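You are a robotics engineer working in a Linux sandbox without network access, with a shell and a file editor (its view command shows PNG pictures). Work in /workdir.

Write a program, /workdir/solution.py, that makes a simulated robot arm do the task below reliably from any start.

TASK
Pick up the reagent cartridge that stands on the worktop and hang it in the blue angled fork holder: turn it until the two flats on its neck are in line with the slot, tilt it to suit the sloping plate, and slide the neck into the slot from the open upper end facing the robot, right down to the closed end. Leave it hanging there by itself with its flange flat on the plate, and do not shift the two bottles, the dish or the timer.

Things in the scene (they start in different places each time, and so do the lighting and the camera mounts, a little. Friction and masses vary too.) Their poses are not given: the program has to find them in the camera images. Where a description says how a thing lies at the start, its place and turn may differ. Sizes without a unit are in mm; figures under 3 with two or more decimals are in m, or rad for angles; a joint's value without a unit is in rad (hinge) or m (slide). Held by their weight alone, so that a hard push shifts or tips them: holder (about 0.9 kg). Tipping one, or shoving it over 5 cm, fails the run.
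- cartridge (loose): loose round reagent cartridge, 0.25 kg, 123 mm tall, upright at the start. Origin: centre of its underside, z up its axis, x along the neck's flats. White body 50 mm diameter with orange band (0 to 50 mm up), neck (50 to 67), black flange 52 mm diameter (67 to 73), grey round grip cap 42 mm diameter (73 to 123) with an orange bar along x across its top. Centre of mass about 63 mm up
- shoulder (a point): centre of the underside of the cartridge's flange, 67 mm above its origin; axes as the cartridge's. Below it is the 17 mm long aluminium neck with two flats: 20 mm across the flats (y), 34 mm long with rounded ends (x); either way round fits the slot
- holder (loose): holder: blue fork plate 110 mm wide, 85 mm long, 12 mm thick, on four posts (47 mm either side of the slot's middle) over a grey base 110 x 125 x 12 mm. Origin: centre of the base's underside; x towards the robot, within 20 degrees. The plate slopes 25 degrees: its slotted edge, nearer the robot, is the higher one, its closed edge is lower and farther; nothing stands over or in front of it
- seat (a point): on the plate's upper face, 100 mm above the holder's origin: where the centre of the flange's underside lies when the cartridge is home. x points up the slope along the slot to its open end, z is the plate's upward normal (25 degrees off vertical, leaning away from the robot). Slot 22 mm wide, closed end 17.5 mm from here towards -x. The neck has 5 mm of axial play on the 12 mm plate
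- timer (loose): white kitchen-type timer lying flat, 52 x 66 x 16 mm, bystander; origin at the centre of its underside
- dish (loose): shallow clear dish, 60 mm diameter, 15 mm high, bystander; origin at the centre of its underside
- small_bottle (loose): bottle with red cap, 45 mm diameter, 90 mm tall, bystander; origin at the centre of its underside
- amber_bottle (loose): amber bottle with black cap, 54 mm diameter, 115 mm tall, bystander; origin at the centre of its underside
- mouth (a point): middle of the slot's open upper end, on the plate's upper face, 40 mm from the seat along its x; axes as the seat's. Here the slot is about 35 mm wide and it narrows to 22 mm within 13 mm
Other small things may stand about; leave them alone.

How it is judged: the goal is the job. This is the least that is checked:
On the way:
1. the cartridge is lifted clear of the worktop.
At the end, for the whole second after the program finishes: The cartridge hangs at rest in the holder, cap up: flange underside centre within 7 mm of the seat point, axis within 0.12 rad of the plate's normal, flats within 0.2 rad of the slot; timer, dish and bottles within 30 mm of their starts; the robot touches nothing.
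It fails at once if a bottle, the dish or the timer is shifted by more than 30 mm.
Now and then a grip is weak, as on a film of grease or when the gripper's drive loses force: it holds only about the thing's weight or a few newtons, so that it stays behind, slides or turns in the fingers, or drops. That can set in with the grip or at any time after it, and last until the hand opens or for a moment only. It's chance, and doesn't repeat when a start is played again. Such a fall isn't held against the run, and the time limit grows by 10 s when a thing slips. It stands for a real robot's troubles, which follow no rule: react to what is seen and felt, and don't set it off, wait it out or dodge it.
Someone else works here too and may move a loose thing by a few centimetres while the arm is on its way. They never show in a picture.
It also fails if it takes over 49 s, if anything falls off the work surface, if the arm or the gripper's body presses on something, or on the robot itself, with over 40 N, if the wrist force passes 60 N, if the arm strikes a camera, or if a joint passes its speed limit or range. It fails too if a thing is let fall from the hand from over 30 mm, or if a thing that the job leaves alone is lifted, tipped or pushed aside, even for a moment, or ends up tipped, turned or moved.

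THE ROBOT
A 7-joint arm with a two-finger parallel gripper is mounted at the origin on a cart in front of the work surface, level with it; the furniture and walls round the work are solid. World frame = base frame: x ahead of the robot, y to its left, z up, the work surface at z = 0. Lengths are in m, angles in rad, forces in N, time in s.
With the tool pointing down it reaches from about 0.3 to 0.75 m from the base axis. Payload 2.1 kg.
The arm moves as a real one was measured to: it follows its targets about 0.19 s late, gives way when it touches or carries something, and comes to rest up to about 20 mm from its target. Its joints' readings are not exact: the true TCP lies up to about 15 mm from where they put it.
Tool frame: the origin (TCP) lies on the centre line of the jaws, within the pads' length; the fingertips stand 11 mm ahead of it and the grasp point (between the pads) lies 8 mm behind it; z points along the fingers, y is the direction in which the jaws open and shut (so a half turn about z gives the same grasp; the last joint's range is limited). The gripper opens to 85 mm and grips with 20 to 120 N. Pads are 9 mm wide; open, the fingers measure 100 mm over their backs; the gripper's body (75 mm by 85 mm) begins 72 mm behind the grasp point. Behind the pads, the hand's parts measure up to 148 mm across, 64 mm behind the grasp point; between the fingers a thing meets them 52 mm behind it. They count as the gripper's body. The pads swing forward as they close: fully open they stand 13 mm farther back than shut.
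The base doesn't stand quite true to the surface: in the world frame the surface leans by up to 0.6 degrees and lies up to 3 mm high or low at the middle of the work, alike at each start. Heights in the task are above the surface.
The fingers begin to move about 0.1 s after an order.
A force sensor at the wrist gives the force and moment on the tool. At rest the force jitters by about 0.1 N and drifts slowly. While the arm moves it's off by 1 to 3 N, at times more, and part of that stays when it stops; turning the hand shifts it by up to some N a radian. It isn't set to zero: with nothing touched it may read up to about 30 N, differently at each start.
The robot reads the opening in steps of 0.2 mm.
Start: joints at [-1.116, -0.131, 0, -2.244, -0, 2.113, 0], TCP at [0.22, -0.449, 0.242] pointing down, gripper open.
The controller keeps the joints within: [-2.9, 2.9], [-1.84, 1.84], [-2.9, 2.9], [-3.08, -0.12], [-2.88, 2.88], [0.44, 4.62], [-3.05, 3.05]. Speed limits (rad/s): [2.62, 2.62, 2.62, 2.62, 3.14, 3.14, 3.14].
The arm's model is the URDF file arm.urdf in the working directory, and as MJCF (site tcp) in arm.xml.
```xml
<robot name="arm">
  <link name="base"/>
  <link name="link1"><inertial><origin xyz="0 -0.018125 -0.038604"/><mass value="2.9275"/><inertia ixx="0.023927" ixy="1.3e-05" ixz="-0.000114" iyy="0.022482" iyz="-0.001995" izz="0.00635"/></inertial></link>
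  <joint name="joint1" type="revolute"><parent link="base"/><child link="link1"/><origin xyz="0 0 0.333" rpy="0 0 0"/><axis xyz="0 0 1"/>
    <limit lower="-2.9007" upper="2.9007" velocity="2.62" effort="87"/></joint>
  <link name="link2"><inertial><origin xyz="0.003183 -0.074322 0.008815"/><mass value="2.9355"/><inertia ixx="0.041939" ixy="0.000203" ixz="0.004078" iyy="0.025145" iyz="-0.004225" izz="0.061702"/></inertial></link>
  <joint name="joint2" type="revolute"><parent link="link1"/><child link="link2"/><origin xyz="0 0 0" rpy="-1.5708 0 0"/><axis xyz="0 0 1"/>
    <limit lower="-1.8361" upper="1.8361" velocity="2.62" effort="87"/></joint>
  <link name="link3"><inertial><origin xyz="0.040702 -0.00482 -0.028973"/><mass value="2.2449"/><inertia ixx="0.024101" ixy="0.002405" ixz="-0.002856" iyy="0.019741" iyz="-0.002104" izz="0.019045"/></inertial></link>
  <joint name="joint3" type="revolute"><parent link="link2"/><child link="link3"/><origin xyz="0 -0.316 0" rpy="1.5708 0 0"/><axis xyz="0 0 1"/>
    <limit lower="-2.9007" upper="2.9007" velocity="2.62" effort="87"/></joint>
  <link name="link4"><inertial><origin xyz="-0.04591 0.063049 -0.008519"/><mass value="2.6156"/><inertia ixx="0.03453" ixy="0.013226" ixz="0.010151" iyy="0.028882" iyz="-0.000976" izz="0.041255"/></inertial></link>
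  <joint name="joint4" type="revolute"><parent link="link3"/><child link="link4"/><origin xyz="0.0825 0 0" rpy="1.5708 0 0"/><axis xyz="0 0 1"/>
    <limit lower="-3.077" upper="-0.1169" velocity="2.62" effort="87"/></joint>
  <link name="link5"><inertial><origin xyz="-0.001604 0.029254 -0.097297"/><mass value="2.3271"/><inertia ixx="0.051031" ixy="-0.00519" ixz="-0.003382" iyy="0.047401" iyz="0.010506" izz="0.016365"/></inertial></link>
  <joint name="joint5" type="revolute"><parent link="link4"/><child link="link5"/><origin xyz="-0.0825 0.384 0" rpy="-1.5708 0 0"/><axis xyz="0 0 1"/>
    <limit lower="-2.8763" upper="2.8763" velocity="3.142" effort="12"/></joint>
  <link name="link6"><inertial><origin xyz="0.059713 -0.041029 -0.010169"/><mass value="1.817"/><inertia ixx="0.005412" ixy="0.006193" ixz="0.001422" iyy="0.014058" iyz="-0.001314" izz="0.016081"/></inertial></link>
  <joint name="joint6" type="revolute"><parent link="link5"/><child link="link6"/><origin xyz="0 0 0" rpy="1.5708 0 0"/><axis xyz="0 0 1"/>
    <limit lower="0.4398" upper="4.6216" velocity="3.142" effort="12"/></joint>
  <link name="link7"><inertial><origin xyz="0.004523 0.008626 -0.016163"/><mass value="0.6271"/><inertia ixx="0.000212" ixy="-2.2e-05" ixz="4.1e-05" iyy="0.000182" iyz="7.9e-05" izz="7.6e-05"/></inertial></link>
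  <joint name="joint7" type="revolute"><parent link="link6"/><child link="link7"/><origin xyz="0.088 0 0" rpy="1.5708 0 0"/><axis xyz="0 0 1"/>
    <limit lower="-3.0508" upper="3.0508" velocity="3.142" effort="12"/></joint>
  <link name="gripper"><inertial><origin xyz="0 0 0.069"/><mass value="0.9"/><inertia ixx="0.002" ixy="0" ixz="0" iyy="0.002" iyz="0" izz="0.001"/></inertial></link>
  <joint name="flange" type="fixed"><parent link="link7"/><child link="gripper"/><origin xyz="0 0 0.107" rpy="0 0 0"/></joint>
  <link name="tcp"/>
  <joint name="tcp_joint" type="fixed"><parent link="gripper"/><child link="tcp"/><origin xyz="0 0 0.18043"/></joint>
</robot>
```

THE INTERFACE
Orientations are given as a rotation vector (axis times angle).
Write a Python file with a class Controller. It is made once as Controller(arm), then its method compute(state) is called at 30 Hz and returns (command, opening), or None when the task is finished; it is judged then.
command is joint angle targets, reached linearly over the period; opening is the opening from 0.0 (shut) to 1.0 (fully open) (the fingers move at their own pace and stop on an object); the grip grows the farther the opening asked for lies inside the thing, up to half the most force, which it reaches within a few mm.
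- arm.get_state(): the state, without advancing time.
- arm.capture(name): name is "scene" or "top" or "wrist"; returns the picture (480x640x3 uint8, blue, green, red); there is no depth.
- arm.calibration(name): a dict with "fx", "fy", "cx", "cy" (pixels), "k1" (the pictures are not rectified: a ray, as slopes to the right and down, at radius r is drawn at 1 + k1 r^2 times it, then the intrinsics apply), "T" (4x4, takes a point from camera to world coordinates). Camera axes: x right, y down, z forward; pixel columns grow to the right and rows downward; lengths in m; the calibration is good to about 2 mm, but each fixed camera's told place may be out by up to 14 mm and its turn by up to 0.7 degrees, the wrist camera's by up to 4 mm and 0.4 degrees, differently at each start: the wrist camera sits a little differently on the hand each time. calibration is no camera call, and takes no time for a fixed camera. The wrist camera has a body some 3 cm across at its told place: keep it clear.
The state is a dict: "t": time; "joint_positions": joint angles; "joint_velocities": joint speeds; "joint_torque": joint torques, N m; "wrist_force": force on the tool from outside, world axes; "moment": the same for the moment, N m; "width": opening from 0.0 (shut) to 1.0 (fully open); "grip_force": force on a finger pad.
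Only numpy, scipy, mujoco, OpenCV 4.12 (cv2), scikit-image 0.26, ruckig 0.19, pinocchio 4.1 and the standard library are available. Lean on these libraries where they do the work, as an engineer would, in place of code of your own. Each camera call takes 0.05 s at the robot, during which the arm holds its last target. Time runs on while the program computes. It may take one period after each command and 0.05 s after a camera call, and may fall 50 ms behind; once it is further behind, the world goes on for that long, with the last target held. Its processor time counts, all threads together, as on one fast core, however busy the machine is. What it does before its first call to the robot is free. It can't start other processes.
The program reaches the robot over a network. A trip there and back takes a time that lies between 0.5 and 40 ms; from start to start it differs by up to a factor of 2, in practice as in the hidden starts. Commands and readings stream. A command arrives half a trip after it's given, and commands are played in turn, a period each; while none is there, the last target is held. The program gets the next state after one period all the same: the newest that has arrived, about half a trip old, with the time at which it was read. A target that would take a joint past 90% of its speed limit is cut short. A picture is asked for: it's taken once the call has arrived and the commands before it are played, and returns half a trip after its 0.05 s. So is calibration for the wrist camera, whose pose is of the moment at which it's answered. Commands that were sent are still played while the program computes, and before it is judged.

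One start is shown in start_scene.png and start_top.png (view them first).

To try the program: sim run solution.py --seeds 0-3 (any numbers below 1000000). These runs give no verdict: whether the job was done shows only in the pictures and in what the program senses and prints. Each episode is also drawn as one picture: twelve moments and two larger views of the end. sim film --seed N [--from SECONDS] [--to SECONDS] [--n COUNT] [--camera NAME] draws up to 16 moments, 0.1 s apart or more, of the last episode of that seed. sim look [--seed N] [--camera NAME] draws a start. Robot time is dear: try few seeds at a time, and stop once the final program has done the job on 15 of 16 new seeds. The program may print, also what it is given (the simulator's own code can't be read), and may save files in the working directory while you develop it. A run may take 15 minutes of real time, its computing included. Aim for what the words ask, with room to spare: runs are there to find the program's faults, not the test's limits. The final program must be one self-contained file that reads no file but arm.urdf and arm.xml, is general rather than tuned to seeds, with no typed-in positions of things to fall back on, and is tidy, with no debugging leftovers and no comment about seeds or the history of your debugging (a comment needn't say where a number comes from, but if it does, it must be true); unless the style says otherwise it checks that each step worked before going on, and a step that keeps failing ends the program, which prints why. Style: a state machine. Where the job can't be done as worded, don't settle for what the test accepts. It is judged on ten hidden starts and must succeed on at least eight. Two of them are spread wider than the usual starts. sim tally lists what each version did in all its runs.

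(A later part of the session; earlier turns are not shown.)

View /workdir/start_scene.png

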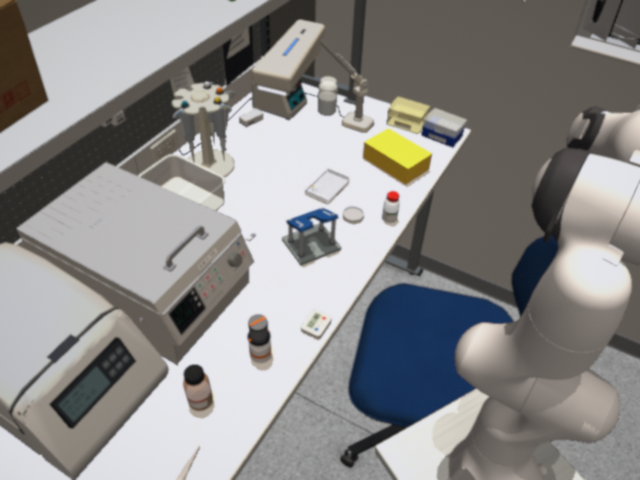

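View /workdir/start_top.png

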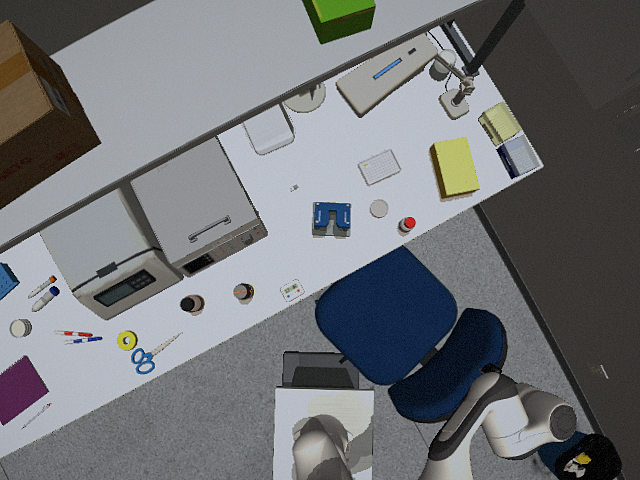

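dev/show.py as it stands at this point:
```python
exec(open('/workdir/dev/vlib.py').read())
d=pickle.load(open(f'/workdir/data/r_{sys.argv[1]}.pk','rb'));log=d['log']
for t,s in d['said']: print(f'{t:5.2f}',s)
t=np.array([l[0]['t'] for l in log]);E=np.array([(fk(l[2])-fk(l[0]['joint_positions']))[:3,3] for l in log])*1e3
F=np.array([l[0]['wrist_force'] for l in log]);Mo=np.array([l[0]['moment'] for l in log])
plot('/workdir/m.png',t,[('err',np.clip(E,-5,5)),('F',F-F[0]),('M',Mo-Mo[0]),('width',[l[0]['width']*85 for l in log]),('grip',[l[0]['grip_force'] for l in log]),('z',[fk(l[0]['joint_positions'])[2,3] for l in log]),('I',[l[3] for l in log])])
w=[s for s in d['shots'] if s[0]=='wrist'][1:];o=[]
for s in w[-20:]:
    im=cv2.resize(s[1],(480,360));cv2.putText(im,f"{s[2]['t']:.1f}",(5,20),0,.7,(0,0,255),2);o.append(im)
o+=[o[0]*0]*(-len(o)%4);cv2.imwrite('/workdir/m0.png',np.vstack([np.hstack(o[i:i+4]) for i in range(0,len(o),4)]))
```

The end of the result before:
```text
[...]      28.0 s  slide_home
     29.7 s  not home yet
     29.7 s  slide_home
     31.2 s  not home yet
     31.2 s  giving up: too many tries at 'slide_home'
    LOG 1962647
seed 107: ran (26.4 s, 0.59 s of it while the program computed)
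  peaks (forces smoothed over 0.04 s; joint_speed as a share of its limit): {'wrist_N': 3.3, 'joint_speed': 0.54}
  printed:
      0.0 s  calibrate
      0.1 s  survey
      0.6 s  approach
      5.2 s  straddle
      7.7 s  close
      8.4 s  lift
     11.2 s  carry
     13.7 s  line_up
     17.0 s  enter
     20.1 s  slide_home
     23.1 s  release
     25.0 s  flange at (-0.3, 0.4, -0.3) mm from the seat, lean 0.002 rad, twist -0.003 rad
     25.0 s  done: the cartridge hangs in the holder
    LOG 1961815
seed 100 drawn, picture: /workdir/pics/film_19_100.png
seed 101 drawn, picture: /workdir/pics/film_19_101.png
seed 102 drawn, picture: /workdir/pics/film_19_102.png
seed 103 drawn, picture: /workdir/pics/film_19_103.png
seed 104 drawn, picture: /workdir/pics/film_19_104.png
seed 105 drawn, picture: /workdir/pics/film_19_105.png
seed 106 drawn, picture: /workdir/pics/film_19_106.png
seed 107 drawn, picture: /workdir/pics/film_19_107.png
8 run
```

```bash
cd /workdir; python dev/show.py 1956295 | grep -v "^ *[0-9.]* [a-z_]*$"; cp m0.png m1.png;  python dev/show.py 1962647;python dev/show.py 1955373 | tail -22;python dev/show.py 1962647 >/dev/null
```

View /workdir/m1.png

View /workdir/m0.png

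View /workdir/m.png

```text
10.63 DBG grip [ 0.1  0.  -0.8] [0.  0.  0.1] 61
12.46 DBG grip [ 0.1  0.  -0.8] [0. 0. 0.] 61
17.09 DBG grip [ 0.1 -0.  -0.9] [0.  0.2 0.1] 61
17.09 DBG rel [115.1  -2.1  60.   16.4  43.3] seat [637.8  14.5 109. ]
18.89 DBG grip [ 0.1 -0.  -0.9] [-0.   0.2  0.1] 61
18.89 DBG rel [81.3  2.   2.1  6.2 -3. ] seat [637.3  17.  109.1]
20.14 DBG grip [ 0.1 -0.  -1. ] [-0.   0.3  0. ] 61
20.14 DBG rel [63.2  0.2  1.7  4.7 -0.6] seat [637.3  17.2 109. ]
21.93 DBG grip [ 0.  -0.  -0.7] [0.  0.2 0.1] 61
21.93 DBG rel [46.1  0.2  3.1  2.   0.8] seat [637.1  17.6 108.8]
24.10 DBG grip [ 0.  -0.  -0.8] [0.  0.2 0. ] 61
24.10 DBG rel [29.   0.4  2.2  1.9  0.5] seat [637.1  17.9 108.7]
26.17 DBG grip [-0.6 -0.1  1.9] [ 0.1 -1.   0. ] 61
26.17 DBG rel [ 2.9  0.1  5.4 18.6  0.4] seat [636.7  18.3 108.2]
27.53 DBG grip [-0.5 -0.1  1.9] [ 0.2 -1.3  0. ] 61
27.53 DBG rel [-0.1  0.9  2.2  7.7 -2. ] seat [637.   18.5 108.6]
27.53 not home yet
28.76 DBG grip [-0.5 -0.1  1.9] [ 0.2 -1.3  0. ] 61
28.76 DBG rel [-0.1  0.9  2.3  2.4 -1.4] seat [636.9  18.5 108.4]
28.76 not home yet
29.68 DBG grip [-0.5 -0.   1.9] [ 0.2 -1.3  0. ] 61
29.68 DBG rel [-0.1  0.5  2.1  7.2  2.1] seat [637.   18.6 108.6]
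29.68 not home yet
30.61 DBG grip [-0.5 -0.1  1.9] [ 0.2 -1.3  0. ] 61
30.61 DBG rel [-0.1 -0.   2.3  5.2  0.7] seat [636.8  18.8 108.5]
30.61 not home yet
31.57 DBG grip [-0.5 -0.1  1.9] [ 0.2 -1.2  0. ] 61
31.57 DBG rel [-0.1 -1.   2.2  4.7  0.9] seat [636.9  18.5 108.6]
31.57 not home yet
31.57 giving up: too many tries at 'slide_home'
 0.00 calibrate
 0.13 survey
 0.57 approach
 6.03 straddle
 7.33 close
 8.07 lift
 9.05 DBG grip [ 0.7 -0.3 -1.9] [ 0.1 -0.4 -0.1] 61
10.73 DBG grip [ 0.7 -0.3 -1.9] [ 0.1 -0.4 -0.1] 61
10.73 carry
14.78 DBG grip [ 0.8 -0.4 -1.2] [ 0.2 -0.2 -0.1] 61
14.78 DBG rel [116.9   6.9  56.5  34.5  46.8] seat [624.7  93.6 110.3]
14.78 line_up
16.63 DBG grip [ 0.8 -0.4 -1.4] [ 0.2 -0.2 -0.1] 61
16.63 DBG rel [80.5  2.   2.9  2.9 -3.7] seat [623.1  95.9 110.2]
17.48 DBG grip [ 0.7 -0.4 -1.9] [ 0.1 -0.4 -0.1] 61
17.48 DBG rel [63.9  0.6  1.9  7.1 -1.3] seat [622.9  96.1 109.7]
17.48 enter
18.83 DBG grip [ 0.7 -0.4 -1.8] [ 0.2 -0.4 -0.1] 61
18.83 DBG rel [46.3  0.2  3.3  1.3 -0.2] seat [622.7  96.3 109.4]
20.73 DBG grip [ 0.7 -0.4 -2. ] [ 0.  -0.5 -0.1] 61
20.73 DBG rel [29.6 -0.2  2.6  3.2  0.5] seat [622.5  96.3 109. ]
20.73 slide_home
22.66 DBG grip [ 0.7 -0.4 -1.8] [ 0.1 -0.4 -0.1] 61
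22.66 DBG rel [ 2.5  0.4  2.9  7.2 -0.4] seat [622.3  96.7 108.7]
24.22 DBG grip [-1.9  0.6 -2.1] [2.9 7.8 0.4] 61
24.22 DBG rel [  7.1  -3.5   0.  155.   12.5] seat [622.2  96.7 108.7]
24.22 not home yet
24.22 slide_home
26.31 DBG grip [-1.6 -0.5 -1.5] [0.9 8.5 0.6] 60
26.31 DBG rel [  7.3   0.6   1.8  27.2 -33.5] seat [628.2  94.4 109.2]
26.31 not home yet
26.31 slide_home
28.04 DBG grip [-1.5 -0.6 -1.5] [0.4 8.1 0.6] 61
28.04 DBG rel [  6.8   1.2   1.7   7.3 -28.9] seat [633.6  92.3 109.1]
28.04 not home yet
28.04 slide_home
29.68 DBG grip [-1.5 -0.6 -1.6] [0.3 7.9 0.6] 60
29.68 DBG rel [  6.8   1.2   1.7   4.6 -12.8] seat [637.7  93.8 109.3]
29.68 not home yet
29.68 slide_home
31.22 DBG grip [-1.4 -0.5 -1.6] [0.4 7.6 0.6] 61
31.22 DBG rel [ 6.6  1.2  1.6  9.1 -8.2] seat [642.2  94.8 109.3]
31.22 not home yet
31.22 giving up: too many tries at 'slide_home'
14.76 DBG grip [-0.9 -0.2 -1.7] [0.1 0.1 0.1] 61
14.76 DBG rel [81.8  2.   1.6  3.4 -3.3] seat [647.4 -55.8 109.9]
16.03 DBG grip [-0.9 -0.1 -1.6] [0.1 0.  0.1] 61
16.03 DBG rel [63.7  0.8  2.4  3.6  0.6] seat [647.3 -55.6 109.8]
16.03 enter
17.38 DBG grip [-1.4 -0.2  0.7] [ 0.1 -1.   0.1] 61
17.38 DBG rel [47.2  1.5  4.5  8.6  0.1] seat [647.2 -55.  109.7]
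18.74 DBG grip [-1.  -0.1 -1.1] [ 0.1 -0.1  0.1] 61
18.74 DBG rel [29.8  0.6  0.2 12.5 -0.8] seat [647.1 -54.6 109.8]
18.74 slide_home
20.32 DBG grip [-1.  -0.1 -1.3] [0.  0.  0.1] 61
20.32 DBG rel [ 2.7  0.5  1.8 13.5 -2.5] seat [647.1 -54.2 109.8]
21.57 DBG grip [-1.4 -0.1  0.9] [ 0.1 -1.   0.1] 61
21.57 DBG rel [-0.4 -0.2  2.8 32.1  2.2] seat [646.8 -54.  109.3]
21.57 not home yet
21.57 slide_home
22.83 DBG grip [-1.3 -0.1  0.6] [ 0.1 -1.1  0.1] 62
22.83 DBG rel [-0.3  0.3  1.9  9.9 -2.5] seat [647.  -53.9 109.6]
22.83 release
24.81 DBG rel [-0.4  0.4  0.   9.  -1.8] seat [647.3 -55.4 109.4]
24.81 flange at (-0.4, 0.4, 0.0) mm from the seat, lean 0.009 rad, twist -0.002 rad
24.81 done: the cartridge hangs in the holder
```

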